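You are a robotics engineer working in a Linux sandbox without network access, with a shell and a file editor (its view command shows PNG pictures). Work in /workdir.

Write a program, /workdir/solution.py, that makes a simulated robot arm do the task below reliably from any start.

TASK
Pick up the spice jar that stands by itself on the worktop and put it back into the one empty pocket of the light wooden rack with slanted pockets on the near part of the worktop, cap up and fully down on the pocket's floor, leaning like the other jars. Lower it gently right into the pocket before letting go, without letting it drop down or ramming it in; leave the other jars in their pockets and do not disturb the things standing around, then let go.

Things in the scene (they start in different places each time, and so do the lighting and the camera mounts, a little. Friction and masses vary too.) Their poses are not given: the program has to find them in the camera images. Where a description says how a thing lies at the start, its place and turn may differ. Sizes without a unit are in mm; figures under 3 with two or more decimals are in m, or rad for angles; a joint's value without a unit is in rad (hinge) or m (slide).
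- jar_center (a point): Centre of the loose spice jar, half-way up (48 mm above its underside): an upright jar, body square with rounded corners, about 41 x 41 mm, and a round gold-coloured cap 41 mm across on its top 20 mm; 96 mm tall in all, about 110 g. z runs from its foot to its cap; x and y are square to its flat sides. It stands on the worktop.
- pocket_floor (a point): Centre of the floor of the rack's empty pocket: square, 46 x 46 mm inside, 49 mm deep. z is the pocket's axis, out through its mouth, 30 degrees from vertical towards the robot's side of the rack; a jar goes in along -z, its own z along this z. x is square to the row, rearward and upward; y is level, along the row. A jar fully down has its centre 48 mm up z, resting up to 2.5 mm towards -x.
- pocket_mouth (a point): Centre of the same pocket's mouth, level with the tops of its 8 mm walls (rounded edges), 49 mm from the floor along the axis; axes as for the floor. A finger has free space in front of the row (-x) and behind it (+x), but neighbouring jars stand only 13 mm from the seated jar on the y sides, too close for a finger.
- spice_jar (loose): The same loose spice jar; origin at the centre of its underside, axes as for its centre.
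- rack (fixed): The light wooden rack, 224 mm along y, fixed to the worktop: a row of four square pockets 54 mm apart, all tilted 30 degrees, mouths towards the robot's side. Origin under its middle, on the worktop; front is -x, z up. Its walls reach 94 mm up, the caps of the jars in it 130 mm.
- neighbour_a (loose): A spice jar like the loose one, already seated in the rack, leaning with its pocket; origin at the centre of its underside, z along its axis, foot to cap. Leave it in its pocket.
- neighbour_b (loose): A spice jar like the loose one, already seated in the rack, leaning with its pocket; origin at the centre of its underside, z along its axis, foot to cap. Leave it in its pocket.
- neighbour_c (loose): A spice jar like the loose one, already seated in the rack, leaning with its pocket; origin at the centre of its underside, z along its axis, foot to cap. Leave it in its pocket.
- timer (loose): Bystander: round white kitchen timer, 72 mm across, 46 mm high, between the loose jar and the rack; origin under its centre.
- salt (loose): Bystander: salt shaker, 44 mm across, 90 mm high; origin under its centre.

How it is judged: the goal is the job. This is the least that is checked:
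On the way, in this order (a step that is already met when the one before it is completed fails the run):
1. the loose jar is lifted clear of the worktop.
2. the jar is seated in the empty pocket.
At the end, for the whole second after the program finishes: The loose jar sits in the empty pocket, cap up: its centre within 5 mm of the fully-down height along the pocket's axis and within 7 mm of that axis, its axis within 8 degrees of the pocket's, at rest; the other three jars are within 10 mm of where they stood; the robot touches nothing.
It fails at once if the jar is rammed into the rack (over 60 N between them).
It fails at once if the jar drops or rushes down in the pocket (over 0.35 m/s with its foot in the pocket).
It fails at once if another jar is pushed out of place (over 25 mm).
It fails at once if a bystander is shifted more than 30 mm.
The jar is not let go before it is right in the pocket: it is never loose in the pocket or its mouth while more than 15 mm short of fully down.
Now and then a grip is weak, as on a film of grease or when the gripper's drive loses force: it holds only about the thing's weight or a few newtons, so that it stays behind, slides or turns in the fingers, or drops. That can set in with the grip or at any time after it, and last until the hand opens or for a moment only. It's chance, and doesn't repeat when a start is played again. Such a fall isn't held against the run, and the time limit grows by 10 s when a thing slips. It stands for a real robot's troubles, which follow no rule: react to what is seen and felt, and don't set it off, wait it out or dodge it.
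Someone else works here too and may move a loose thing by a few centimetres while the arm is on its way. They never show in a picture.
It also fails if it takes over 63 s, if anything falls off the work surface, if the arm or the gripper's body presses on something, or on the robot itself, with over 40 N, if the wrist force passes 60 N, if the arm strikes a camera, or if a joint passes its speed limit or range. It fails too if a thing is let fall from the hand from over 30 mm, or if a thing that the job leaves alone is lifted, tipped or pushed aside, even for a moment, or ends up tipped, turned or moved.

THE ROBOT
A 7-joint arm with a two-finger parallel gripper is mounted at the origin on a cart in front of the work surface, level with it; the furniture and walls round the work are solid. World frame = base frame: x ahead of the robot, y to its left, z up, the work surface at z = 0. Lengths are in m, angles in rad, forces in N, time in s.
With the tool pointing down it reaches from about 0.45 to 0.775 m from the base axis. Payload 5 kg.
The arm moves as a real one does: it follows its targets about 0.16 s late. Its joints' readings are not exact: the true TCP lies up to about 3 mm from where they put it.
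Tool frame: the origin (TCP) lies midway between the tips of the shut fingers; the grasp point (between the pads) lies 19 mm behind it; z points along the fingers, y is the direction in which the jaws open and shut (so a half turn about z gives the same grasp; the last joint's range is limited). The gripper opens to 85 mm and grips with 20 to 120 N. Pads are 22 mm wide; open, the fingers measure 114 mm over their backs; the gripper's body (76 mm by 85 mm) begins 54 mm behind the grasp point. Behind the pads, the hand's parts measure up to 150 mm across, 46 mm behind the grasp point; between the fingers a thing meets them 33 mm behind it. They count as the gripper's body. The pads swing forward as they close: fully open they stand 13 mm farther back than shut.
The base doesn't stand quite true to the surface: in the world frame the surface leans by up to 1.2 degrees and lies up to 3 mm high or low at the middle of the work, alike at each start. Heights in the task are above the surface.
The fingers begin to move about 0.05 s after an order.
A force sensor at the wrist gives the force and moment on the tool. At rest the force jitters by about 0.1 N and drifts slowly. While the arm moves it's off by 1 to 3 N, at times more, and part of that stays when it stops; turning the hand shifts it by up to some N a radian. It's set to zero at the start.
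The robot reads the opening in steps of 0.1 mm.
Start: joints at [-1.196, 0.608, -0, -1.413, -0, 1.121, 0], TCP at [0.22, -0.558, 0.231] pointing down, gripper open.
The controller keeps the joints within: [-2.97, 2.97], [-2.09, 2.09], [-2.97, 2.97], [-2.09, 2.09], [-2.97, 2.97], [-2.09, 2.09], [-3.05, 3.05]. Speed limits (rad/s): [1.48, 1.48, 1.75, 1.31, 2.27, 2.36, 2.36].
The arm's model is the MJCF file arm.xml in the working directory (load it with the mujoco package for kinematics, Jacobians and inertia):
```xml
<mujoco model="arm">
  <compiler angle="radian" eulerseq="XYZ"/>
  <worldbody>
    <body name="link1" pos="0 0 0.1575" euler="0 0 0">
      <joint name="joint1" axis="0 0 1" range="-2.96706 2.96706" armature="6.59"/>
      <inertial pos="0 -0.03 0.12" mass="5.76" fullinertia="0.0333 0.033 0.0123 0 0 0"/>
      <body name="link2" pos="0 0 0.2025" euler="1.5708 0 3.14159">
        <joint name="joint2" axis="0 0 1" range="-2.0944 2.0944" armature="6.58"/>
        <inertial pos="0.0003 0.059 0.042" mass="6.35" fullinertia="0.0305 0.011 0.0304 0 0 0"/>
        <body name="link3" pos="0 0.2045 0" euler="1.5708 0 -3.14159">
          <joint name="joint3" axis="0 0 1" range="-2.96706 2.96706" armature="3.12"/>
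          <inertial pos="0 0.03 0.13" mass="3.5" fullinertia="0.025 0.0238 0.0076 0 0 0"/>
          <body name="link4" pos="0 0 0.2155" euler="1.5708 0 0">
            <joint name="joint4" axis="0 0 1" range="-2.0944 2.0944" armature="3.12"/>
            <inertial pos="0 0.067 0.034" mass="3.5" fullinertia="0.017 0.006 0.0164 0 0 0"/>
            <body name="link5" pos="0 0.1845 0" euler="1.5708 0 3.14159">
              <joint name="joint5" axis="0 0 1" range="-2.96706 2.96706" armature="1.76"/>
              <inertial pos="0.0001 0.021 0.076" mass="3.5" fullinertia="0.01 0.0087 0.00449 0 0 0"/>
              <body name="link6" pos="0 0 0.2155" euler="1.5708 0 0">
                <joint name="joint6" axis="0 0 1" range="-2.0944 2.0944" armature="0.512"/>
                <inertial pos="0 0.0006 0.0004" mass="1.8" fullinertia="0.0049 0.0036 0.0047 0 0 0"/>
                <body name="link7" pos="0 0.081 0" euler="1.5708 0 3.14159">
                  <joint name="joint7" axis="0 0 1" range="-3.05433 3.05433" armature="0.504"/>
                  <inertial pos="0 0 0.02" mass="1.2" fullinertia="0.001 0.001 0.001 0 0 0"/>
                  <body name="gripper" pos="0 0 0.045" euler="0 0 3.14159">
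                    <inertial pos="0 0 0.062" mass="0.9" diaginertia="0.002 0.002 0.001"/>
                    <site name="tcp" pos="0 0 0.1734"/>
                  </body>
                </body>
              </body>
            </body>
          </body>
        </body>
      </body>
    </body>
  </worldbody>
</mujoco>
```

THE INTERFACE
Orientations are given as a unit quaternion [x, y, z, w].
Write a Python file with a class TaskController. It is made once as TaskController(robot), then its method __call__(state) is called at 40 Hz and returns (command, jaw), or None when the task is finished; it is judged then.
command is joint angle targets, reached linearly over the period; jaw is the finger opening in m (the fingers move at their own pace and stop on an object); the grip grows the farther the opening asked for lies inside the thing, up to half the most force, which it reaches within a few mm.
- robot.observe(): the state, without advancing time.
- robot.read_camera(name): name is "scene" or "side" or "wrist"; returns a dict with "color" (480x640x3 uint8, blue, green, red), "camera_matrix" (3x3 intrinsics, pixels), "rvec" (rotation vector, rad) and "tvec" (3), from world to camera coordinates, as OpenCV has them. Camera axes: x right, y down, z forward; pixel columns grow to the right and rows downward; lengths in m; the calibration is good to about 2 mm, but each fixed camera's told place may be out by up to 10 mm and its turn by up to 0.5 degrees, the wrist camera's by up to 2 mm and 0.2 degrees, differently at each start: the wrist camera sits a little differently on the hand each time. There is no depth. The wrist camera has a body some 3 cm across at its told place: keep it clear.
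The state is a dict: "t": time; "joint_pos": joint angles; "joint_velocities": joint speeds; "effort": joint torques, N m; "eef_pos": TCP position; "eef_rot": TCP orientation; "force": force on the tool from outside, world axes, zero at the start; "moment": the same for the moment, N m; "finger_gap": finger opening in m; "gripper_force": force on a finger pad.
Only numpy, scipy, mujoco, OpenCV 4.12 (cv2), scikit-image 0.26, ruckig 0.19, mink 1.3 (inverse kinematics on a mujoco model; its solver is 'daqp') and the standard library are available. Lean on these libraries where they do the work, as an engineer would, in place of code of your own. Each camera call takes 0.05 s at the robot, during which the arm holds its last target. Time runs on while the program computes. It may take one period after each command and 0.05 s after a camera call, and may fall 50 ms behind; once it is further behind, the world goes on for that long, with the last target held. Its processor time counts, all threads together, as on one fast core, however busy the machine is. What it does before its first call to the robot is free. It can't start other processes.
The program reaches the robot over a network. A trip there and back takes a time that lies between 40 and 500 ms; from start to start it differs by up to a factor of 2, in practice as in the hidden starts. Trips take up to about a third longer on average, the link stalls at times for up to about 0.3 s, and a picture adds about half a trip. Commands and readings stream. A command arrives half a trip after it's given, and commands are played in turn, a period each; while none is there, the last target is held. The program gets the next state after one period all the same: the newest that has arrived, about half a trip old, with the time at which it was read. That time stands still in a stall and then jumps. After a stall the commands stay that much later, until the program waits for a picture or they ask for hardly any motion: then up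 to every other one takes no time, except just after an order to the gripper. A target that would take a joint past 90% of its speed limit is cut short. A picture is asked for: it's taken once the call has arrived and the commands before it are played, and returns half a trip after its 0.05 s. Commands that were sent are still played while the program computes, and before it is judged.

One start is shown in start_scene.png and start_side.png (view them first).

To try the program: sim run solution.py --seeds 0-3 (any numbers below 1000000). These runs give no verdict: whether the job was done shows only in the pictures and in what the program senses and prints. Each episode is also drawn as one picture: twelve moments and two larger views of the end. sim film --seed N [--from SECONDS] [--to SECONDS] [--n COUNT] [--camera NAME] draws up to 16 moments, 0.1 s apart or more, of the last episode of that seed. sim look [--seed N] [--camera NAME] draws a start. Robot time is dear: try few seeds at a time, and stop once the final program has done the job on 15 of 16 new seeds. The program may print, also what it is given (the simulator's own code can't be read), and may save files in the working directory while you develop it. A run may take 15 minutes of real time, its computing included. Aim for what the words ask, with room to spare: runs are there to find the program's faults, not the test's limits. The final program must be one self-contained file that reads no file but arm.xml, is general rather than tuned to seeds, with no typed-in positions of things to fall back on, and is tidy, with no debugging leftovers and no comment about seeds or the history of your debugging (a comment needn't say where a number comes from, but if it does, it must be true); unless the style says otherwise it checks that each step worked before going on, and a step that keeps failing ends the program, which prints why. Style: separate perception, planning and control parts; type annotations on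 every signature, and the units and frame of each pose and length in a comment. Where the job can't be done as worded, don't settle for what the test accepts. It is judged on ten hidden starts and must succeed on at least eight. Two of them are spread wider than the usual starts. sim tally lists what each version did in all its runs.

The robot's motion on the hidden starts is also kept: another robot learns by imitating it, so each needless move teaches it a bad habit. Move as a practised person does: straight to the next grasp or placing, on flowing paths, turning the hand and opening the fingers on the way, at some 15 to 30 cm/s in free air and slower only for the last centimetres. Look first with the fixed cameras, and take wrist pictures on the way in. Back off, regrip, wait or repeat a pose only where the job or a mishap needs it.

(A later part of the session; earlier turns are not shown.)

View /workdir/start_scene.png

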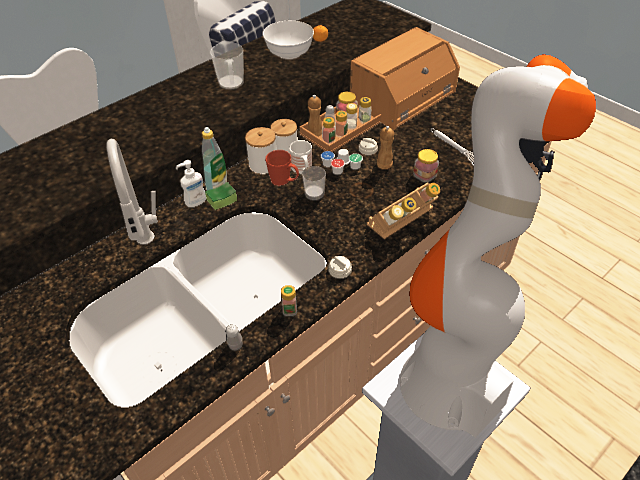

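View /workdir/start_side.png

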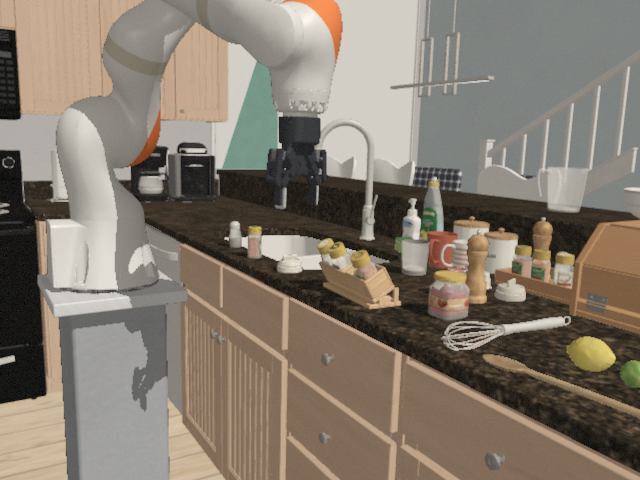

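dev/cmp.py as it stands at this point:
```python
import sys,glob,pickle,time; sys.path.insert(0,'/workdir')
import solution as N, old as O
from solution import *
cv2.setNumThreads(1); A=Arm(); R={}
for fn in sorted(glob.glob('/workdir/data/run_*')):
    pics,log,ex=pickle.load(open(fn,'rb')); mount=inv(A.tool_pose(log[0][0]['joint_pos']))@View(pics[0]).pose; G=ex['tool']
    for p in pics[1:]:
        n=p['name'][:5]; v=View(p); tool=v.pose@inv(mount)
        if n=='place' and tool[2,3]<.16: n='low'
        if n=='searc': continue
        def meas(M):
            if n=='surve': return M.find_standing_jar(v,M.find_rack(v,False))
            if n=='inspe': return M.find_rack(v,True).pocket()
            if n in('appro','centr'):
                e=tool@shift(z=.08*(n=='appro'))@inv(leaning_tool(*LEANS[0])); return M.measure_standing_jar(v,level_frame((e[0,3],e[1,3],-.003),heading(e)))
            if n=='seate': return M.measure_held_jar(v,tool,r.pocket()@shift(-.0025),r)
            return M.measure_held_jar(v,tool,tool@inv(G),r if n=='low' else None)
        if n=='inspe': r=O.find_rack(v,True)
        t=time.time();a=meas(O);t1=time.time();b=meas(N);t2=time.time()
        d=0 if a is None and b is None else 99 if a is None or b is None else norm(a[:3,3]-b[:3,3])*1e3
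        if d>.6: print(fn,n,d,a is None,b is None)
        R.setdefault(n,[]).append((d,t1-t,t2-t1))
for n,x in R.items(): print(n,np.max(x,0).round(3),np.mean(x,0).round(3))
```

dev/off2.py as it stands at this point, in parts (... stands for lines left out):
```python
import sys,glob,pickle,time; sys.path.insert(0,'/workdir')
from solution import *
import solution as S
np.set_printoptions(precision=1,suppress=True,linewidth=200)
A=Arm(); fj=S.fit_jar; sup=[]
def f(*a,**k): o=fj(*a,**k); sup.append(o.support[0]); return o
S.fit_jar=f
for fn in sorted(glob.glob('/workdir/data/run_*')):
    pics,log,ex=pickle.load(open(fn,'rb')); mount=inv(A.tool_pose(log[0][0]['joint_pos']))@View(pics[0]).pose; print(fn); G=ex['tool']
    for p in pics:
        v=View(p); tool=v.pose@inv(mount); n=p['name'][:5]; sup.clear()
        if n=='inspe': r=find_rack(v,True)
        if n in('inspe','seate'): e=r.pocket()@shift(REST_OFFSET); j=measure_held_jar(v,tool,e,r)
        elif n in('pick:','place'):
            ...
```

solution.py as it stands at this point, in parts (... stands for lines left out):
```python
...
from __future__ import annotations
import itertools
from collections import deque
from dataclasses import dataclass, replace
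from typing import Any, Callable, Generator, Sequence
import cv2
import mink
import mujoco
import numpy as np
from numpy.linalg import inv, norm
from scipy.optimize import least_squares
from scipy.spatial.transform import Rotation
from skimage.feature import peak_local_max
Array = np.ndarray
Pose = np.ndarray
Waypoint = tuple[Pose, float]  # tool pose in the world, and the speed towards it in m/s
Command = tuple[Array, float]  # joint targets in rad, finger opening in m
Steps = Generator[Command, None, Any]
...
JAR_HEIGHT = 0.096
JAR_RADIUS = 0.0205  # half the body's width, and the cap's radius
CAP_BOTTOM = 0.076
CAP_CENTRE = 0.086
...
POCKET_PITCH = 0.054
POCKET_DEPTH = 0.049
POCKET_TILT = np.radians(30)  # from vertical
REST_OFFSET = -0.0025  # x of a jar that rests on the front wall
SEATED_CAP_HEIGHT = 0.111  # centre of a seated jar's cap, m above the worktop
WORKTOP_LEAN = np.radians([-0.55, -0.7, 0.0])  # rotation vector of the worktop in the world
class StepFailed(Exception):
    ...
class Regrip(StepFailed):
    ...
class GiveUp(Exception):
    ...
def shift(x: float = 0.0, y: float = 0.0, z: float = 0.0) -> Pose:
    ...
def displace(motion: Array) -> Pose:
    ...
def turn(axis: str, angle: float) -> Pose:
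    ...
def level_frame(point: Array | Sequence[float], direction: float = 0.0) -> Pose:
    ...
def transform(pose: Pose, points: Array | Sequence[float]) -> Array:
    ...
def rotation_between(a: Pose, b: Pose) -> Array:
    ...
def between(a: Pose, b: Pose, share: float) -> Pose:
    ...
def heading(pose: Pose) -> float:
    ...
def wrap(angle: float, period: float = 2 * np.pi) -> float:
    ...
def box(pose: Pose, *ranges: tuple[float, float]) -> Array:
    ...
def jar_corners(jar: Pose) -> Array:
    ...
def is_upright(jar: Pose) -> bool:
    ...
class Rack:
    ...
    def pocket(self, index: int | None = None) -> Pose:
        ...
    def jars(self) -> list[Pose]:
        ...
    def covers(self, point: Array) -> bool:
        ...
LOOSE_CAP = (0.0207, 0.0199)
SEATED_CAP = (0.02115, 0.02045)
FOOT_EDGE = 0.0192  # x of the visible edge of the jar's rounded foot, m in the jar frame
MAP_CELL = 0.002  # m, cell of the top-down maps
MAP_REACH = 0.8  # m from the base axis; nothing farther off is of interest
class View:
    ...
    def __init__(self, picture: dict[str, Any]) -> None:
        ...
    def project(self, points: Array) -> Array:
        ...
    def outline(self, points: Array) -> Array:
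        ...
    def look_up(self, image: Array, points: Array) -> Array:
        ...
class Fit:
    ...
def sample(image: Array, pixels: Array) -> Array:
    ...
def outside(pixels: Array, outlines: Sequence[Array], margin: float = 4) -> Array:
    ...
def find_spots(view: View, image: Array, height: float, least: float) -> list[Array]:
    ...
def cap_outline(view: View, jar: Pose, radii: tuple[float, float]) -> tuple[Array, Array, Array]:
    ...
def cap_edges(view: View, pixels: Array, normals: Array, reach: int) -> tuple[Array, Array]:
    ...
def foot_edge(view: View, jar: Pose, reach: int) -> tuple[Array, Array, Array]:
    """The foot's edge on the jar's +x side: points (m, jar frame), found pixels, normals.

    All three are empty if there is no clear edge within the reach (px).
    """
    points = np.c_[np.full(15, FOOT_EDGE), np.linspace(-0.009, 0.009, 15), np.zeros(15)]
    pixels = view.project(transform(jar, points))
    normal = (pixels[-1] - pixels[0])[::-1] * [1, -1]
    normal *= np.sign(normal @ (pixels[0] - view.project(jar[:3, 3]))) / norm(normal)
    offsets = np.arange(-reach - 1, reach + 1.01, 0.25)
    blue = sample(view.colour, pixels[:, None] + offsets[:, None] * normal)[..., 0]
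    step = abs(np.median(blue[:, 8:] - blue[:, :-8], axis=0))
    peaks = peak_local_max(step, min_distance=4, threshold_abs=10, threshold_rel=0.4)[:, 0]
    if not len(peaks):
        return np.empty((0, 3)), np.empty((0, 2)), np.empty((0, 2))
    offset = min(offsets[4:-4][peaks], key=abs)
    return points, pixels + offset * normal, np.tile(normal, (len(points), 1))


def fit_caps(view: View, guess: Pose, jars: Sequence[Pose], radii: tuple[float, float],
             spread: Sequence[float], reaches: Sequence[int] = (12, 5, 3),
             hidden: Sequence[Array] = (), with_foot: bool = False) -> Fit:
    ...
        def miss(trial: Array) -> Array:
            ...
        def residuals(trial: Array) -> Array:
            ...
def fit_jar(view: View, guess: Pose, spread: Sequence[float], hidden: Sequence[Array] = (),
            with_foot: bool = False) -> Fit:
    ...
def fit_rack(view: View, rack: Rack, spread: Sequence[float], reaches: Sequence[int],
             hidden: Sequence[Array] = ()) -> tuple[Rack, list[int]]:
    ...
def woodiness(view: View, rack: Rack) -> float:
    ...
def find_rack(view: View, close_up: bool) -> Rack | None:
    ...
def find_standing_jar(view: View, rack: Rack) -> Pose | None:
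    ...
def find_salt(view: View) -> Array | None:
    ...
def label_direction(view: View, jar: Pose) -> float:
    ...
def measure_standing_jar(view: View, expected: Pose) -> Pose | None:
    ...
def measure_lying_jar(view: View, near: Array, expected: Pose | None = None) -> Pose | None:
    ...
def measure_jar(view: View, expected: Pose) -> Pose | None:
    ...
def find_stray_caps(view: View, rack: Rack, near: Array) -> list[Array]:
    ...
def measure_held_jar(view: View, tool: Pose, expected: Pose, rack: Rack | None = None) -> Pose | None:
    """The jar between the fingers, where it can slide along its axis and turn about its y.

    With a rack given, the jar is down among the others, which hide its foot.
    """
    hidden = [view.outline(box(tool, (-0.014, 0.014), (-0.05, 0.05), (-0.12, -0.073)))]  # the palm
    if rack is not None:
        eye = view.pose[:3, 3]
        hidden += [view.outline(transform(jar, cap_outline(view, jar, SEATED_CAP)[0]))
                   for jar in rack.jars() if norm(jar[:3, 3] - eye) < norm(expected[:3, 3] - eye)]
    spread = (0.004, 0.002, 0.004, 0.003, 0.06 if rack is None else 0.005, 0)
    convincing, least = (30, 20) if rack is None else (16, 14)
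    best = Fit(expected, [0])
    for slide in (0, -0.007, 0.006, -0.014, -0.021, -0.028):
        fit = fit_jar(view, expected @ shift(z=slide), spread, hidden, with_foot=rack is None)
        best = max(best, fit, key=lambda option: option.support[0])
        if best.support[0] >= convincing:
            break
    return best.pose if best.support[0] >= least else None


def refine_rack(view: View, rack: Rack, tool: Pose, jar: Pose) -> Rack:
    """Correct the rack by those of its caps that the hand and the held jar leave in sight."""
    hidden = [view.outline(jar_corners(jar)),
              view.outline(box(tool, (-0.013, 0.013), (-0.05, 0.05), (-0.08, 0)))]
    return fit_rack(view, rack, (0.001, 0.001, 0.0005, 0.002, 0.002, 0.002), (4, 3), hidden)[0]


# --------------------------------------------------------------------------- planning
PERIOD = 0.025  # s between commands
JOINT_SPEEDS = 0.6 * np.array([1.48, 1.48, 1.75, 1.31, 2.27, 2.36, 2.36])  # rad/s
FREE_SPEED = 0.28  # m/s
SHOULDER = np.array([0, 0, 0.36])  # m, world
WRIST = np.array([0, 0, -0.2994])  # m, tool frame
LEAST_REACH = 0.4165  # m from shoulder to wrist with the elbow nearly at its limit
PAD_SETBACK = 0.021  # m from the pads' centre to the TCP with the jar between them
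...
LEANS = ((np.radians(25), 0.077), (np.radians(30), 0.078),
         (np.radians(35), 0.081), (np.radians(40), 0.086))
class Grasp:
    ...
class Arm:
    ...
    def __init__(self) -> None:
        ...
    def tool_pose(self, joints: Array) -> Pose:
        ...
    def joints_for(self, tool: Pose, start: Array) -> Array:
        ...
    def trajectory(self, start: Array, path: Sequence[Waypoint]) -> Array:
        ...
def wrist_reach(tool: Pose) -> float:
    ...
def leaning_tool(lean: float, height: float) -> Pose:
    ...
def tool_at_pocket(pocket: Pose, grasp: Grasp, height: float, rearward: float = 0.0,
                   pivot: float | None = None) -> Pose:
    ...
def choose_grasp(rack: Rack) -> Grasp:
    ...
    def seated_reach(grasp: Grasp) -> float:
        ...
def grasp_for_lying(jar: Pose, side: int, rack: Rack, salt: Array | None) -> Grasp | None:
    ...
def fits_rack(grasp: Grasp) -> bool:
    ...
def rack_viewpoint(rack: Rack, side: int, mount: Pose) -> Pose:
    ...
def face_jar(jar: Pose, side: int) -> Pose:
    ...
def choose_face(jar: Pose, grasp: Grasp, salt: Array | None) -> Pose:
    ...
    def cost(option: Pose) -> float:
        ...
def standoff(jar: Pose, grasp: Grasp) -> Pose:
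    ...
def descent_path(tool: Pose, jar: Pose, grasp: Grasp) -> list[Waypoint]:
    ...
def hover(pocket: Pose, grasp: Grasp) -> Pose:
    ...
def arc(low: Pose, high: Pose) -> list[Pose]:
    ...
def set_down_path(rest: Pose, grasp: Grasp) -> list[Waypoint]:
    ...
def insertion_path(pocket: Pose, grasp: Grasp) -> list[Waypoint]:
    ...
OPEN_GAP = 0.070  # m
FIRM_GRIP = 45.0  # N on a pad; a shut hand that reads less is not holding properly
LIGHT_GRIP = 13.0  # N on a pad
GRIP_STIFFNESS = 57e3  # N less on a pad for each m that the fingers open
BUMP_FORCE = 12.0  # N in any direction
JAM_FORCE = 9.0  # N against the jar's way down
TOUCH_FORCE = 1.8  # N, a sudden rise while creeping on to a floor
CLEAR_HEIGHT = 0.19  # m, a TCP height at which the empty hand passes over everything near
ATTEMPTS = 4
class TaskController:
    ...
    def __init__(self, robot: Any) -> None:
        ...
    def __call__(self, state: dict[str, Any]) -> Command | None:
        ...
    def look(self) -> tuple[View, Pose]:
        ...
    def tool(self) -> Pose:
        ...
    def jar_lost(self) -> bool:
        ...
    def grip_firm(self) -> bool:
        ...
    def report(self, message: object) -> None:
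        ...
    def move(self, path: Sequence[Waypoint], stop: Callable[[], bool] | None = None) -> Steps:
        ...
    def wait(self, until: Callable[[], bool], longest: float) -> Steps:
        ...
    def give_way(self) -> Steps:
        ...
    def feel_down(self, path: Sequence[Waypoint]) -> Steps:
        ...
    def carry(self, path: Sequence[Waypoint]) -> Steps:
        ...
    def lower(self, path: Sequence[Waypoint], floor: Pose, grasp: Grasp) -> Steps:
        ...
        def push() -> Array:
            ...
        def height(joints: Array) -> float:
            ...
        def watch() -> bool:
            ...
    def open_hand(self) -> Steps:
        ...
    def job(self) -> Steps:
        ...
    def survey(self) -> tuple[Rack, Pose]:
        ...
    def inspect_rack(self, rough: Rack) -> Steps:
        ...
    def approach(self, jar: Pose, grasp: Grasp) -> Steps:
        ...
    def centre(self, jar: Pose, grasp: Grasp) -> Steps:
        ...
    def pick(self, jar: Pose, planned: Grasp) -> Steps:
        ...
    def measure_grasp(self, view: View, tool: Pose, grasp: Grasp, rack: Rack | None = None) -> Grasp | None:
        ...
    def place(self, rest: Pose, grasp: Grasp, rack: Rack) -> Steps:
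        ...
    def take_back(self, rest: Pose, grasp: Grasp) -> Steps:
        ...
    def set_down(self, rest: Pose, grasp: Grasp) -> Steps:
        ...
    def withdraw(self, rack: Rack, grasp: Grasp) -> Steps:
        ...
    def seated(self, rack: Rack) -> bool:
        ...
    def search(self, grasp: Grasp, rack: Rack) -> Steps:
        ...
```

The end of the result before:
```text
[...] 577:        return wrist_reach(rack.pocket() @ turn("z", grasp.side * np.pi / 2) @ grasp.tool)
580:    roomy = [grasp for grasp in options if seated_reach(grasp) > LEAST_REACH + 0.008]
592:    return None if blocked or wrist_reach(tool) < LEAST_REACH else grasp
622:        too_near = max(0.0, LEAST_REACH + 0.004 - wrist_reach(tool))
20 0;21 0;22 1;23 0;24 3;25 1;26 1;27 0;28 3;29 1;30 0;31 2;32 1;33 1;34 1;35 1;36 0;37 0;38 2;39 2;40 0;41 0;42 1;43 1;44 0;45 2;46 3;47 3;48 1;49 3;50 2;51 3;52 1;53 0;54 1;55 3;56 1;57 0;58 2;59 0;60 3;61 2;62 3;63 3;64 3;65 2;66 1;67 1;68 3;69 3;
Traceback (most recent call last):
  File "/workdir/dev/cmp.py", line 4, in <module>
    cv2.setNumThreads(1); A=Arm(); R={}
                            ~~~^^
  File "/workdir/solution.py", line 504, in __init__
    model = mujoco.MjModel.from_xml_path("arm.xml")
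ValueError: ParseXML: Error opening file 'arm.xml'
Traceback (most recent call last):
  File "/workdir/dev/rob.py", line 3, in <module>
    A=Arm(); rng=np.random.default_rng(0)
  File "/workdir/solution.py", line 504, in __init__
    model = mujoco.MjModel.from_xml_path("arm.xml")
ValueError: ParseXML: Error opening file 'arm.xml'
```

```bash
cd /workdir; python dev/cmp.py; python dev/rob.py
```

```text
/workdir/data/run_315428.pkl place 2.5292371086520857 False False
/workdir/data/run_315882.pkl place 8.78555050968995 False False
/workdir/data/run_319401.pkl pick: 1.8074032361029275 False False
/workdir/data/run_319401.pkl pick: 1.6169696158619407 False False
surve [0.177 0.16  0.182] [0.082 0.111 0.131]
inspe [0.079 0.086 0.144] [0.037 0.066 0.084]
appro [0.072 0.063 0.072] [0.027 0.038 0.044]
centr [0.052 0.068 0.08 ] [0.017 0.04  0.048]
pick: [1.807 0.03  0.059] [0.236 0.011 0.016]
place [8.786 0.037 0.08 ] [0.66 0.01 0.02]
low [0.122 0.031 0.091] [0.045 0.008 0.021]
seate [0.166 0.01  0.015] [0.048 0.007 0.01 ]
/workdir/data/run_315882.pkl place dark [ 8.5 -0.5  1.6] [ 0.  -4.3 -0. ]
/workdir/data/run_315882.pkl place bright [ 8.5 -0.5  1.6] [-0.  -4.2 -0. ]
/workdir/data/run_315882.pkl place warm [ 8.6 -0.5  1.6] [ 0.  -4.3 -0. ]
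/workdir/data/run_315882.pkl place cool [ 8.5 -0.5  1.6] [ 0.  -4.2 -0. ]
/workdir/data/run_315882.pkl place haze [ 8.6 -0.5  1.6] [ 0.  -4.3 -0. ]
/workdir/data/run_315882.pkl place noise [ 8.3 -0.5  1.6] [ 0.  -4.1 -0. ]
/workdir/data/run_315882.pkl place blur [ 8.7 -0.5  1.5] [-0.  -4.5 -0. ]
dark {'surve': (0, 0.7), 'inspe': (0, 0.1), 'appro': (0, 0.1), 'centr': (0, 0.5), 'place': (0, 8.7)}
bright {'surve': (0, 0.4), 'inspe': (0, 0.4), 'appro': (0, 0.4), 'centr': (0, 0.5), 'place': (0, 8.6)}
warm {'surve': (0, 0.5), 'inspe': (0, 0.2), 'appro': (0, 0.2), 'centr': (0, 0.7), 'place': (0, 8.7)}
cool {'surve': (0, 0.3), 'inspe': (0, 0.3), 'appro': (0, 0.2), 'centr': (0, 0.1), 'place': (0, 8.6)}
haze {'surve': (0, 0.2), 'inspe': (0, 0.0), 'appro': (0, 0.1), 'centr': (0, 0.3), 'place': (0, 8.8)}
noise {'surve': (0, 0.6), 'inspe': (0, 0.3), 'appro': (0, 0.5), 'centr': (0, 0.2), 'place': (0, 8.5)}
blur {'surve': (0, 1.7), 'inspe': (0, 1.2), 'appro': (0, 2.4), 'centr': (0, 0.8), 'place': (0, 8.9)}
```

```bash
cd /workdir; cat > dev/dbg.py <<'E'
import sys,glob,pickle,time; sys.path.insert(0,'/workdir')
import solution as N
from solution import *
A=Arm(); ims=[]; fe=N.foot_edge; ce=N.cap_edges; rec=[]
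def f(v,j,r): o=fe(v,j,r); rec.append(('f',o[1])); print('  foot: pred',v.project(transform(j,(FOOT_EDGE,0,0))).round(1),o[1][7:8].round(1)); return o
def c(*a): o=ce(*a); rec.append(('c',o[0][o[1]])); return o
N.foot_edge=f; N.cap_edges=c
for key,idx in [(315882,0),(315428,2),(350173,2)]:
    pics,log,ex=pickle.load(open(f'/workdir/data/run_{key}.pkl','rb')); mount=inv(A.tool_pose(log[0][0]['joint_pos']))@View(pics[0]).pose; G=ex['tool']
    p=[p for p in pics if p['name'][:5]=='place'][idx]; v=View(p); tool=v.pose@inv(mount); rec.clear(); e=tool@inv(G); j=measure_held_jar(v,tool,e); print(key,((inv(e)@j)[:3,3]*1e3).round(1),np.degrees(rotation_between(e,j)).round(1))
    im=cv2.resize(p['color'],None,fx=4,fy=4,interpolation=cv2.INTER_CUBIC)
    for k,E in rec[:1]+rec[3:5]:
        for u in E: cv2.circle(im,tuple(((u+.5)*4).astype(int)),2,(255,0,0) if E is rec[0][1] else (0,0,255),-1)
    cv2.polylines(im,[(v.outline(box(tool,(-0.014,0.014),(-0.05,0.05),(-0.12,-0.073)))*4).astype(np.int32)],True,(0,255,0)); ims.append(im[620:1660,900:1500])
cv2.imwrite('/workdir/pics/m1.png',np.hstack(ims))
E
python dev/dbg.py
```

View /workdir/pics/m1.png

```text
  foot: pred [302.9 183.3] [[303.  192.3]]
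  foot: pred [303.2 192.3] [[303.2 192.5]]
  foot: pred [302.3 186.9] [[302.4 192.9]]
  foot: pred [303.2 192.8] [[303.2 192.6]]
  foot: pred [303.7 200.3] [[303.7 197.8]]
  foot: pred [303.5 197.7] [[303.5 197.7]]
  foot: pred [300.9 141.7] []
  foot: pred [300.9 138.5] []
  foot: pred [304.4 165.5] []
  foot: pred [303.1 166.6] []
  foot: pred [302.1 133.1] []
  foot: pred [303.  139.2] []
315882 [-8.7  0.5 -1. ] [-0.   4.3 -0. ]
  foot: pred [303.1 185.6] [[303.1 187.4]]
  foot: pred [303.6 187.3] [[303.6 187.3]]
  foot: pred [300.9 173.9] []
  foot: pred [302.2 178.5] []
315428 [ 2.2  0.2 -1.1] [ 0.  -2.1 -0. ]
  foot: pred [303.6 196. ] [[303.6 193. ]]
  foot: pred [304.3 193. ] [[304.3 193. ]]
  foot: pred [299.5 126.5] []
  foot: pred [300.5 135.4] []
  foot: pred [303.9 191.4] [[303.9 192.9]]
  foot: pred [304.4 192.8] [[304.4 192.8]]
  foot: pred [303.9 156.8] []
  foot: pred [303.  146.5] []
  foot: pred [305.5 182.5] []
  foot: pred [305.  162.4] []
  foot: pred [306.4 155.7] []
  foot: pred [306.2 157.5] []
350173 [-3.6 -0.   5.3] [ 0.   3.3 -0. ]
```

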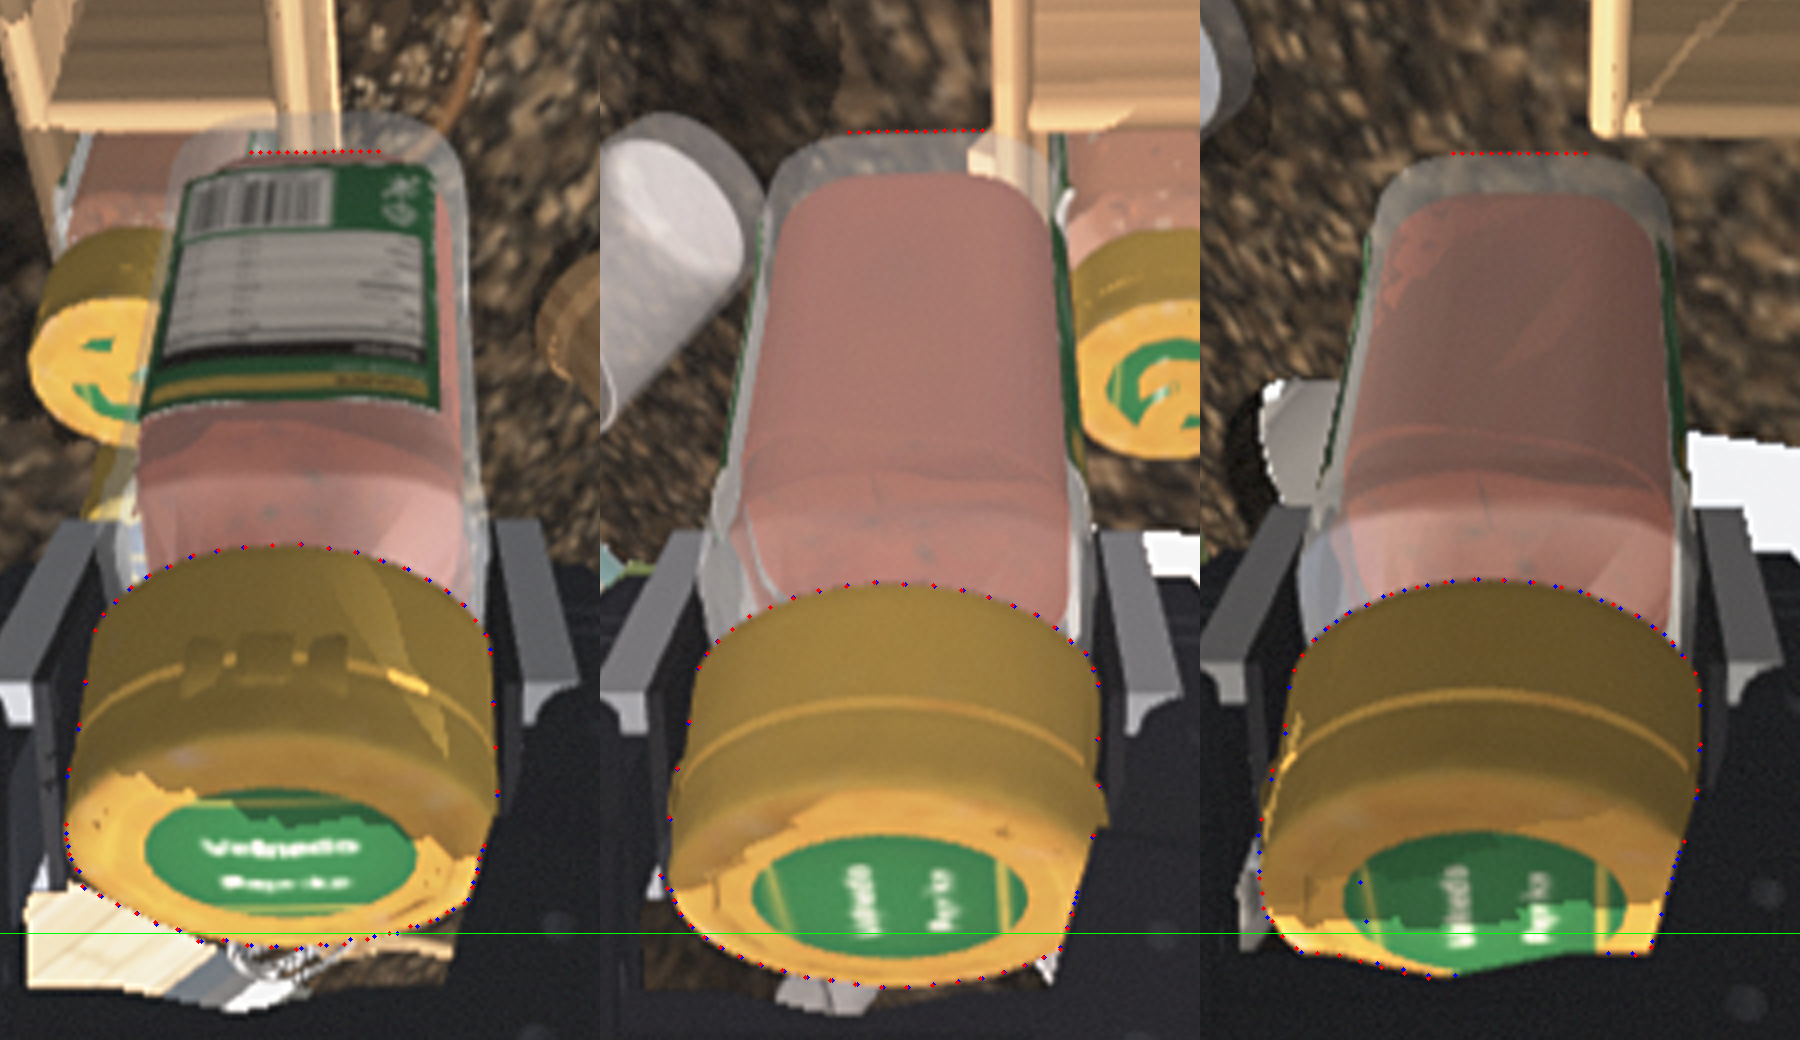

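```bash
cd /workdir; python - <<'E'
s=open('solution.py').read()
def rep(a,b):
    global s
    assert a in s,a
    s=s.replace(a,b)
rep("step = abs(np.median(blue[:, 8:] - blue[:, :-8], axis=0))","step = np.median(abs(blue[:, 8:] - blue[:, :-8]), axis=0)")
rep("threshold_abs=10, threshold_rel=0.4","threshold_abs=15, threshold_rel=0.4")
i=s.index("    hidden = [view.outline(box(tool, (-0.014"); j=s.index("def refine_rack(")
s=s[:i]+'''    hidden = [view.outline(box(tool, (-0.014, 0.014), (-0.05, 0.05), (-0.12, -0.073)))]  # the palm
    if rack is None:
        hidden += [view.outline(box(tool, (-0.02, 0.02), across, (-0.085, -0.068)))  # the knuckles
                   for across in ((-0.05, -0.013), (0.013, 0.05))]
    else:
        eye = view.pose[:3, 3]
        hidden += [view.outline(transform(jar, cap_outline(view, jar, SEATED_CAP)[0]))
                   for jar in rack.jars() if norm(jar[:3, 3] - eye) < norm(expected[:3, 3] - eye)]
    convincing, least = (22, 16) if rack is None else (16, 14)
    best = Fit(expected, [0])
    for slide in (0, -0.007, 0.006, -0.014, -0.021, -0.028):
        guess = expected @ shift(z=slide)
        fit = fit_jar(view, guess, (0.004, 0.002, 0.004, 0.003, 0.005, 0), hidden)
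        if rack is None:
            # The foot tells how the jar has turned, provided that the cap agrees.
            turned = fit_jar(view, fit.pose, (0.004, 0.002, 0.004, 0.003, 0.06, 0), hidden, with_foot=True)
            fit = turned if turned.support[0] >= fit.support[0] - 1 else fit
        best = max(best, fit, key=lambda option: option.support[0])
        if best.support[0] >= convincing:
            break
    return best.pose if best.support[0] >= least else None


'''+s[j:]
open('solution.py','w').write(s)
E
cat > dev/held.py <<'E'
import sys,glob,pickle,time; sys.path.insert(0,'/workdir')
from solution import *
import solution as S
np.set_printoptions(precision=1,suppress=True,linewidth=200)
A=Arm(); fj=S.fit_jar; sup=[]
def f(*a,**k): o=fj(*a,**k); sup.append(o.support[0]); return o
S.fit_jar=f
for fn in sorted(glob.glob('/workdir/data/run_*')):
    pics,log,ex=pickle.load(open(fn,'rb')); mount=inv(A.tool_pose(log[0][0]['joint_pos']))@View(pics[0]).pose; G=ex['tool']
    for p in pics:
        v=View(p); tool=v.pose@inv(mount); n=p['name'][:5]; sup.clear()
        if n=='pick:' or n=='place' and tool[2,3]>.16:
            e=tool@inv(G); j=measure_held_jar(v,tool,e); s0=list(sup); out=[]
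            if j is None: print(fn[-10:],n,s0,None); continue
            for dz,a in [(.004,0),(.012,0),(.024,0),(0,.04),(0,-.04),(0,.1),(0,-.1),(.008,.06)]:
                k=measure_held_jar(v,tool,j@shift(z=.077+dz)@turn('y',a)@shift(z=-.077)); out.append(99 if k is None else norm(k[:3,3]-j[:3,3])*1e3)
            print(fn[-10:],n,s0,(inv(e)@j)[:3,3]*1e3,np.degrees(rotation_between(e,j))[1].round(1),'| wrong guesses',np.array(out))
E
python dev/held.py
```

```text
311871.pkl pick: [32, 32] [0.7 0.  0.1] -0.5 | wrong guesses [0.1 0.  0.1 0.2 0.1 0.1 0.1 0.1]
311871.pkl place [32, 33] [ 0.6 -0.   0.1] -0.3 | wrong guesses [0.1 0.1 0.1 0.1 0.2 0.  0.2 0.1]
314516.pkl pick: [30, 30] [ 0.1  0.1 -0. ] -0.1 | wrong guesses [0.1 0.1 0.1 0.2 0.2 0.2 0.1 0.2]
314516.pkl place [31, 31] [0.1 0.  0.1] -0.0 | wrong guesses [0.  0.1 0.1 0.1 0.1 0.  0.1 0. ]
315428.pkl pick: [32, 31] [-0.5  0.1 -4.2] 0.1 | wrong guesses [0.1 0.1 1.5 0.  0.1 0.1 0.1 0.1]
315428.pkl place [32, 32] [-0.6  0.  -4.2] 0.2 | wrong guesses [0.  0.2 0.1 0.1 0.1 0.1 0.1 0.1]
315428.pkl place [25, 25] [-0.3  0.1 -0.1] 0.1 | wrong guesses [0.2 0.3 2.1 0.1 0.2 0.7 0.2 0.6]
315882.pkl pick: [30, 30] [-0.9 -0.  -0.2] 0.4 | wrong guesses [0.2 0.1 0.1 0.2 0.  0.3 0.3 0.3]
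315882.pkl place [29, 29] [ 0.6 -0.   0.1] -0.3 | wrong guesses [0.  7.7 0.  0.2 0.3 0.5 0.8 0.4]
315966.pkl pick: [29, 29] [ 0.  -0.   0.1] 0.1 | wrong guesses [0.  0.  1.9 0.1 0.1 0.1 0.2 0.1]
315966.pkl place [29, 29] [ 0.2 -0.1  0.1] -0.0 | wrong guesses [0.  0.  0.1 0.3 0.1 0.4 0.1 0.4]
318009.pkl pick: [28, 28] [ 0.5 -0.   2.6] -0.7 | wrong guesses [0.1 0.  0.1 0.1 0.  0.1 0.1 0.1]
318009.pkl pick: [28, 28] [ 0.6 -0.1  2.6] -0.6 | wrong guesses [0.1 0.2 1.6 0.1 3.9 0.1 0.1 0.1]
318009.pkl place [36, 36] [ 0.  -0.   0.1] 0.1 | wrong guesses [0.  8.3 0.2 0.  0.1 0.  0.  0.1]
318655.pkl pick: [34, 34] [ 0.2 -0.1  0.1] -0.0 | wrong guesses [0.  0.1 1.7 0.1 0.  0.2 0.1 0.2]
318655.pkl place [34, 34] [ 0.   0.1 -0. ] -0.0 | wrong guesses [0.1 0.1 0.  0.1 0.2 0.  0.2 0. ]
319401.pkl pick: [12, 31] [-18.2   0.    9.9] 14.6 | wrong guesses [0.1 0.1 0.1 0.1 0.1 0.2 0.1 0.1]
319401.pkl pick: [12, 32] [-19.1   0.1   9. ] 14.3 | wrong guesses [0.1 0.2 0.3 0.3 0.2 0.2 0.1 0.2]
319401.pkl pick: [44, 44] [ 0.  -0.1  0. ] -0.1 | wrong guesses [0.1 0.1 0.1 0.2 0.1 0.1 0.2 0.1]
319401.pkl place [45, 45] [-0.  -0.1  0. ] 0.1 | wrong guesses [0.  1.2 0.1 0.1 0.1 0.1 0.1 0.1]
320637.pkl pick: [36, 36] [0.6 0.1 0.2] -0.2 | wrong guesses [0.1 0.1 0.2 0.1 0.1 0.  0.1 0.1]
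320637.pkl place [36, 36] [0.6 0.2 0.1] -0.3 | wrong guesses [0.1 0.1 0.1 0.1 4.5 0.1 0.2 0.1]
323243.pkl pick: [30, 30] [0.2 0.  0.2] 0.0 | wrong guesses [ 0.  10.7  0.6  0.   3.8  0.6  0.7  0.1]
323243.pkl place [29, 29] [0. 0. 0.] 0.0 | wrong guesses [0.  0.1 0.  0.  3.8 0.1 0.7 0. ]
324089.pkl pick: [25, 30] [-20.4   2.3  -7. ] -1.3 | wrong guesses [ 0.5 18.6 18.5  2.5  1.5  4.8 20.3 18.3]
324089.pkl pick: [49, 49] [ 0.  -0.3 -0. ] -0.2 | wrong guesses [ 0.3 20.4  0.1  0.3  0.3  0.2  0.3  0.1]
324089.pkl place [49, 49] [ 0.  -0.4  0. ] 0.0 | wrong guesses [ 0.3 17.1  0.2  0.2  0.3  0.2  0.3  0.2]
326323.pkl pick: [30, 30] [-0. -0. -0.] -0.0 | wrong guesses [0.  0.1 0.  0.  0.  0.1 0.1 0.1]
326323.pkl place [30, 30] [ 0.1 -0.1  0.1] 0.0 | wrong guesses [0.  0.1 0.1 0.1 0.1 0.  0.1 0.1]
327767.pkl pick: [47, 47] [ 0.6 -0.1  0.1] -0.2 | wrong guesses [ 0.1 15.1  0.1  0.   0.1  0.1  0.2  0. ]
327767.pkl place [47, 47] [ 0.7 -0.1  0.1] -0.2 | wrong guesses [ 0.4 10.2  0.2  0.4  0.4  0.5  0.4  0.5]
334719.pkl pick: [32, 32] [ 0.1  0.  -0.1] -0.1 | wrong guesses [0.  0.1 0.1 0.  0.1 0.1 0.1 0.1]
334719.pkl place [33, 33] [ 0.1 -0.  -0. ] -0.0 | wrong guesses [0.  0.  0.1 0.1 0.1 0.1 0.1 0.1]
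350173.pkl pick: [29, 29] [-0.2  0.   0.4] 0.0 | wrong guesses [0.  0.  0.1 0.1 0.1 0.1 0.1 0.1]
350173.pkl place [30, 30] [-0.1 -0.   0.7] 0.1 | wrong guesses [0.  0.1 0.2 0.  0.1 0.1 0.2 0.1]
350173.pkl place [25, 23] [0.2 0.1 3.8] 0.1 | wrong guesses [4.  4.  4.  4.  3.3 4.  3.9 4. ]
350173.pkl pick: [32, 32] [-0.1 -0.  -0.2] -0.1 | wrong guesses [0.  0.1 0.1 0.1 0.1 0.1 0.1 0.1]
350173.pkl place [33, 33] [-0.  -0.   0.1] 0.1 | wrong guesses [0.1 0.  0.  0.  0.1 0.  0.1 0.1]
357799.pkl pick: [31, 31] [ 0.6 -0.   0. ] -0.3 | wrong guesses [0.1 0.1 0.1 0.  0.1 0.  0.1 0. ]
357799.pkl place [31, 31] [ 0.6 -0.   0.1] -0.3 | wrong guesses [0.1 7.6 0.  0.  3.8 0.  0.1 0. ]
```

```bash
cd /workdir; python - <<'E'
s=open('solution.py').read()
a='''        if best.support[0] >= convincing:
'''
assert a in s
s=s.replace(a,'''        if best.support[0] >= convincing and norm(best.pose[:3, 3] - expected[:3, 3]) < 0.003:
''')
open('solution.py','w').write(s)
E
python dev/held.py | sed 's/\[[0-9, ]*\]//' | awk -F'|' '{print substr($1,1,18), $2}' | grep -E " [0-9]*[3-9]\.[0-9 ]| [12][0-9]\." ; python dev/cmp.py; python dev/rob.py
```

```text
318009.pkl pick:    wrong guesses [0.1 0.2 0.  0.1 3.9 0.1 0.1 0.1]
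318009.pkl place    wrong guesses [0.1 0.1 0.  0.  4.  0.  0.  0.1]
318655.pkl pick:    wrong guesses [0.  0.1 0.1 0.1 4.4 0.  0.1 0.1]
319401.pkl pick:    wrong guesses [0.1 0.1 0.1 0.1 3.8 0.2 0.1 0.1]
319401.pkl pick:    wrong guesses [3.6 3.6 0.1 0.2 0.1 3.6 0.2 0.1]
320637.pkl place    wrong guesses [0.1 0.1 0.1 0.1 4.5 0.1 0.2 0.1]
323243.pkl pick:    wrong guesses [0.  0.  0.6 0.  3.8 0.6 0.7 0.1]
323243.pkl place    wrong guesses [0.  0.1 0.  0.  3.8 0.1 0.7 0. ]
350173.pkl place    wrong guesses [0.1 0.1 0.1 4.  3.3 4.  3.9 4. ]
357799.pkl place    wrong guesses [0.1 0.1 0.  0.  3.8 0.  0.1 0. ]
/workdir/data/run_323243.pkl pick: 0.7904818894874852 False False
/workdir/data/run_324089.pkl pick: 18.52890219260276 False False
/workdir/data/run_350173.pkl place 4.021121995976514 False False
surve [0.177 0.169 0.195] [0.082 0.122 0.145]
inspe [0.079 0.101 0.126] [0.037 0.08  0.096]
appro [0.072 0.054 0.064] [0.027 0.041 0.048]
centr [0.052 0.062 0.089] [0.017 0.042 0.053]
pick: [18.529  0.02   0.264] [1.045 0.011 0.055]
place [4.021 0.066 0.262] [0.396 0.013 0.042]
low [0.122 0.061 0.14 ] [0.045 0.011 0.03 ]
seate [0.166 0.012 0.019] [0.048 0.008 0.013]
dark {'surve': (0, 0.7), 'inspe': (0, 0.1), 'appro': (0, 0.1), 'centr': (0, 0.5), 'place': (0, 0.5)}
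bright {'surve': (0, 0.4), 'inspe': (0, 0.4), 'appro': (0, 0.4), 'centr': (0, 0.5), 'place': (0, 0.7)}
warm {'surve': (0, 0.5), 'inspe': (0, 0.2), 'appro': (0, 0.2), 'centr': (0, 0.7), 'place': (0, 0.5)}
cool {'surve': (0, 0.3), 'inspe': (0, 0.3), 'appro': (0, 0.2), 'centr': (0, 0.1), 'place': (0, 0.6)}
haze {'surve': (0, 0.2), 'inspe': (0, 0.0), 'appro': (0, 0.1), 'centr': (0, 0.3), 'place': (0, 0.6)}
noise {'surve': (0, 0.6), 'inspe': (0, 0.3), 'appro': (0, 0.5), 'centr': (0, 0.2), 'place': (0, 0.9)}
blur {'surve': (0, 1.7), 'inspe': (0, 1.2), 'appro': (0, 2.4), 'centr': (0, 0.8), 'place': (0, 0.7)}
```

```bash
cd /workdir; md5sum solution.py; sim run solution.py --seeds 100-107
```

```text
b97abd54d97e0ebc6128bc20141526ce  solution.py
seed 100: ran (13.84 s, 0.05 s of it while the program computed)
  peaks (forces smoothed over 0.04 s; joint_speed as a share of its limit): {'wrist_N': 26.23, 'joint_speed': 0.49}
  printed:
    12.3 s: the jar is seated in its pocket.
seed 101: ran (14.93 s)
  peaks (forces smoothed over 0.04 s; joint_speed as a share of its limit): {'wrist_N': 19.1, 'joint_speed': 0.45}
  printed:
    13.3 s: the jar is seated in its pocket.
seed 102: ran (15.72 s)
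  peaks (forces smoothed over 0.04 s; joint_speed as a share of its limit): {'wrist_N': 19.58, 'joint_speed': 0.44}; upsets: ['spice_jar was moved 26 mm at 3.8 s']
  printed:
    14.1 s: the jar is seated in its pocket.
seed 103: ran (15.25 s, 0.08 s of it while the program computed)
  peaks (forces smoothed over 0.04 s; joint_speed as a share of its limit): {'wrist_N': 12.89, 'joint_speed': 0.48}; upsets: ['spice_jar was moved 18 mm at 3.7 s']
  printed:
    13.8 s: the jar is seated in its pocket.
seed 104: ran (15.09 s, 0.11 s of it while the program computed)
  peaks (forces smoothed over 0.04 s; joint_speed as a share of its limit): {'wrist_N': 25.64, 'joint_speed': 0.53}
  printed:
    13.5 s: the jar is seated in its pocket.
seed 105: ran (14.71 s, 0.09 s of it while the program computed)
  peaks (forces smoothed over 0.04 s; joint_speed as a share of its limit): {'wrist_N': 15.04, 'joint_speed': 0.48}; upsets: ['spice_jar was moved 29 mm at 4.0 s']
  printed:
    13.2 s: the jar is seated in its pocket.
seed 106: ran (14.15 s, 0.08 s of it while the program computed)
  peaks (forces smoothed over 0.04 s; joint_speed as a share of its limit): {'wrist_N': 22.72, 'joint_speed': 0.49}
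  printed:
    12.5 s: the jar is seated in its pocket.
seed 107: ran (14.45 s, 0.1 s of it while the program computed)
  peaks (forces smoothed over 0.04 s; joint_speed as a share of its limit): {'wrist_N': 11.7, 'joint_speed': 0.47}
  printed:
    12.9 s: the jar is seated in its pocket.
seed 100 drawn, picture: /workdir/pics/film_51_100.png
seed 101 drawn, picture: /workdir/pics/film_51_101.png
seed 102 drawn, picture: /workdir/pics/film_51_102.png
seed 103 drawn, picture: /workdir/pics/film_51_103.png
seed 104 drawn, picture: /workdir/pics/film_51_104.png
seed 105 drawn, picture: /workdir/pics/film_51_105.png
seed 106 drawn, picture: /workdir/pics/film_51_106.png
seed 107 drawn, picture: /workdir/pics/film_51_107.png
8 run
```

```bash
cd /workdir; sim run solution.py --seeds 108-115 | grep -v drawn; python - <<'E'
import cv2,glob,numpy as np
T=[]
for s in range(100,116):
    im=cv2.imread(glob.glob(f'/workdir/pics/film_*_{s}.png')[0]); a=cv2.resize(im[675:,130:470],(255,338)); b=cv2.resize(im[825:995,810:980],(240,240),interpolation=cv2.INTER_CUBIC); b=np.vstack([b,np.zeros((98,240,3),'uint8')]); cv2.putText(b,str(s),(10,300),0,1,(0,255,255),2); T.append(np.hstack([a,b]))
cv2.imwrite('/workdir/pics/m1.png',np.vstack([np.hstack(T[i:i+4]) for i in range(0,16,4)]))
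E
```

View /workdir/pics/m1.png

```text
seed 108: ran (18.77 s, 0.09 s of it while the program computed)
  peaks (forces smoothed over 0.04 s; joint_speed as a share of its limit): {'wrist_N': 19.29, 'joint_speed': 0.47}; upsets: ['spice_jar was moved 27 mm at 3.9 s']
  printed:
    8.3 s: the grip is weak, so the jar was put back down.
    17.2 s: the jar is seated in its pocket.
seed 109: ran (15.14 s, 0.09 s of it while the program computed)
  peaks (forces smoothed over 0.04 s; joint_speed as a share of its limit): {'wrist_N': 19.27, 'joint_speed': 0.59}
  printed:
    13.6 s: the jar is seated in its pocket.
seed 110: ran (17.08 s, 0.07 s of it while the program computed)
  peaks (forces smoothed over 0.04 s; joint_speed as a share of its limit): {'wrist_N': 21.46, 'joint_speed': 0.48}
  printed:
    15.5 s: the jar is seated in its pocket.
seed 111: ran (16.01 s, 0.13 s of it while the program computed)
  peaks (forces smoothed over 0.04 s; joint_speed as a share of its limit): {'wrist_N': 22.56, 'joint_speed': 0.4}
  printed:
    14.4 s: the jar is seated in its pocket.
seed 112: ran (14.87 s, 0.07 s of it while the program computed)
  peaks (forces smoothed over 0.04 s; joint_speed as a share of its limit): {'wrist_N': 22.24, 'joint_speed': 0.45}
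  printed:
    13.4 s: the jar is seated in its pocket.
seed 113: ran (14.91 s, 0.09 s of it while the program computed)
  peaks (forces smoothed over 0.04 s; joint_speed as a share of its limit): {'wrist_N': 19.2, 'joint_speed': 0.57}
  printed:
    13.4 s: the jar is seated in its pocket.
seed 114: ran (14.73 s, 0.07 s of it while the program computed)
  peaks (forces smoothed over 0.04 s; joint_speed as a share of its limit): {'wrist_N': 24.74, 'joint_speed': 0.6}
  printed:
    13.2 s: the jar is seated in its pocket.
seed 115: ran (14.87 s, 0.09 s of it while the program computed)
  peaks (forces smoothed over 0.04 s; joint_speed as a share of its limit): {'wrist_N': 19.67, 'joint_speed': 0.49}
  printed:
    13.4 s: the jar is seated in its pocket.
8 run
```

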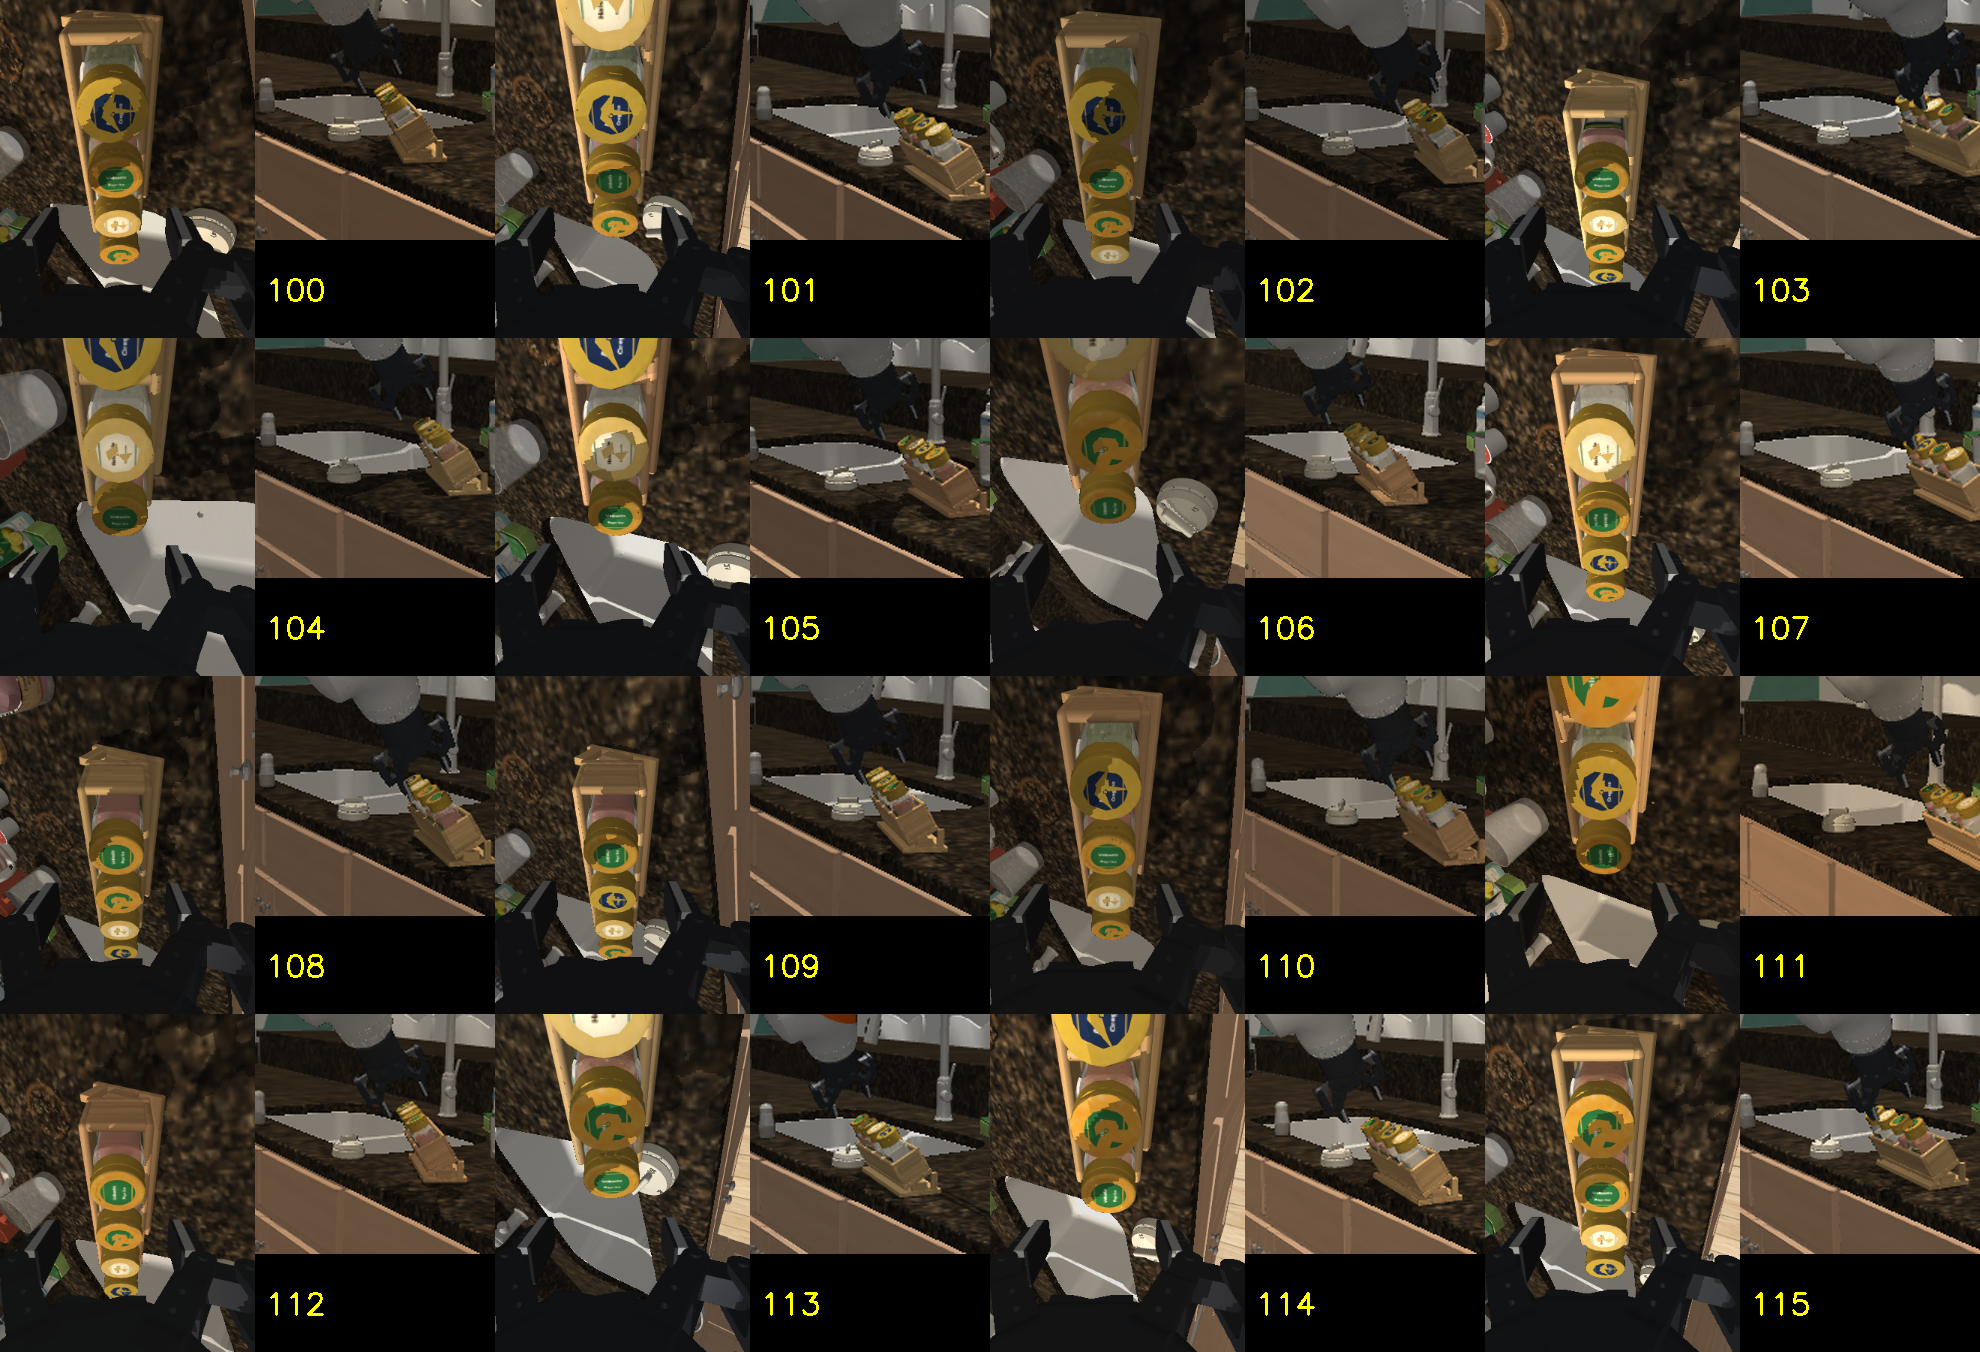

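```bash
cd /workdir; rm -f try.py try2.py; md5sum solution.py; sim tally | tail -30; grep -n -i -E "seed|debug|open\(|pickle" solution.py
```

```text
b97abd54d97e0ebc6128bc20141526ce  solution.py
version 1, dev/cap0.py: 12 runs, on seeds 0-11; peak wrist force 0 N, highest fall 0 mm, largest shift of a thing to be left alone 0 mm
version 2, dev/ex1.py: 2 runs, on seeds 2-3; peak wrist force 3 N, highest fall 0 mm, largest shift of a thing to be left alone 0 mm
version 3, dev/proto.py: 3 runs, on seeds 1-3; peak wrist force 62 N, highest fall 0 mm, largest shift of a thing to be left alone 0 mm
version 4, dev/ex2.py: 1 runs, on seeds 4; peak wrist force 55 N, highest fall 0 mm, largest shift of a thing to be left alone 0 mm
version 5, dev/ex2.py: 1 runs, on seeds 5; peak wrist force 8 N, highest fall 0 mm, largest shift of a thing to be left alone 0 mm
version 6, try.py: 4 runs, on seeds 0,2,6,10; peak wrist force 22 N, highest fall 0 mm, largest shift of a thing to be left alone 0 mm
version 7, try.py: 6 runs, on seeds 5,7-9,11-12; peak wrist force 24 N, highest fall 0 mm, largest shift of a thing to be left alone 0 mm
version 8, try2.py: 5 runs, on seeds 5,7-9,11; peak wrist force 23 N, highest fall 74 mm, largest shift of a thing to be left alone 0 mm
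version 9, try2.py: 4 runs, on seeds 2,4-5,12; peak wrist force 25 N, highest fall 0 mm, largest shift of a thing to be left alone 0 mm
version 10, try.py: 5 runs, on seeds 29,45,57,64,68; peak wrist force 24 N, highest fall 0 mm, largest shift of a thing to be left alone 0 mm
version 11, solution.py as it stands: 16 runs, on seeds 100-115; peak wrist force 26 N, highest fall 0 mm, largest shift of a thing to be left alone 0 mm
```

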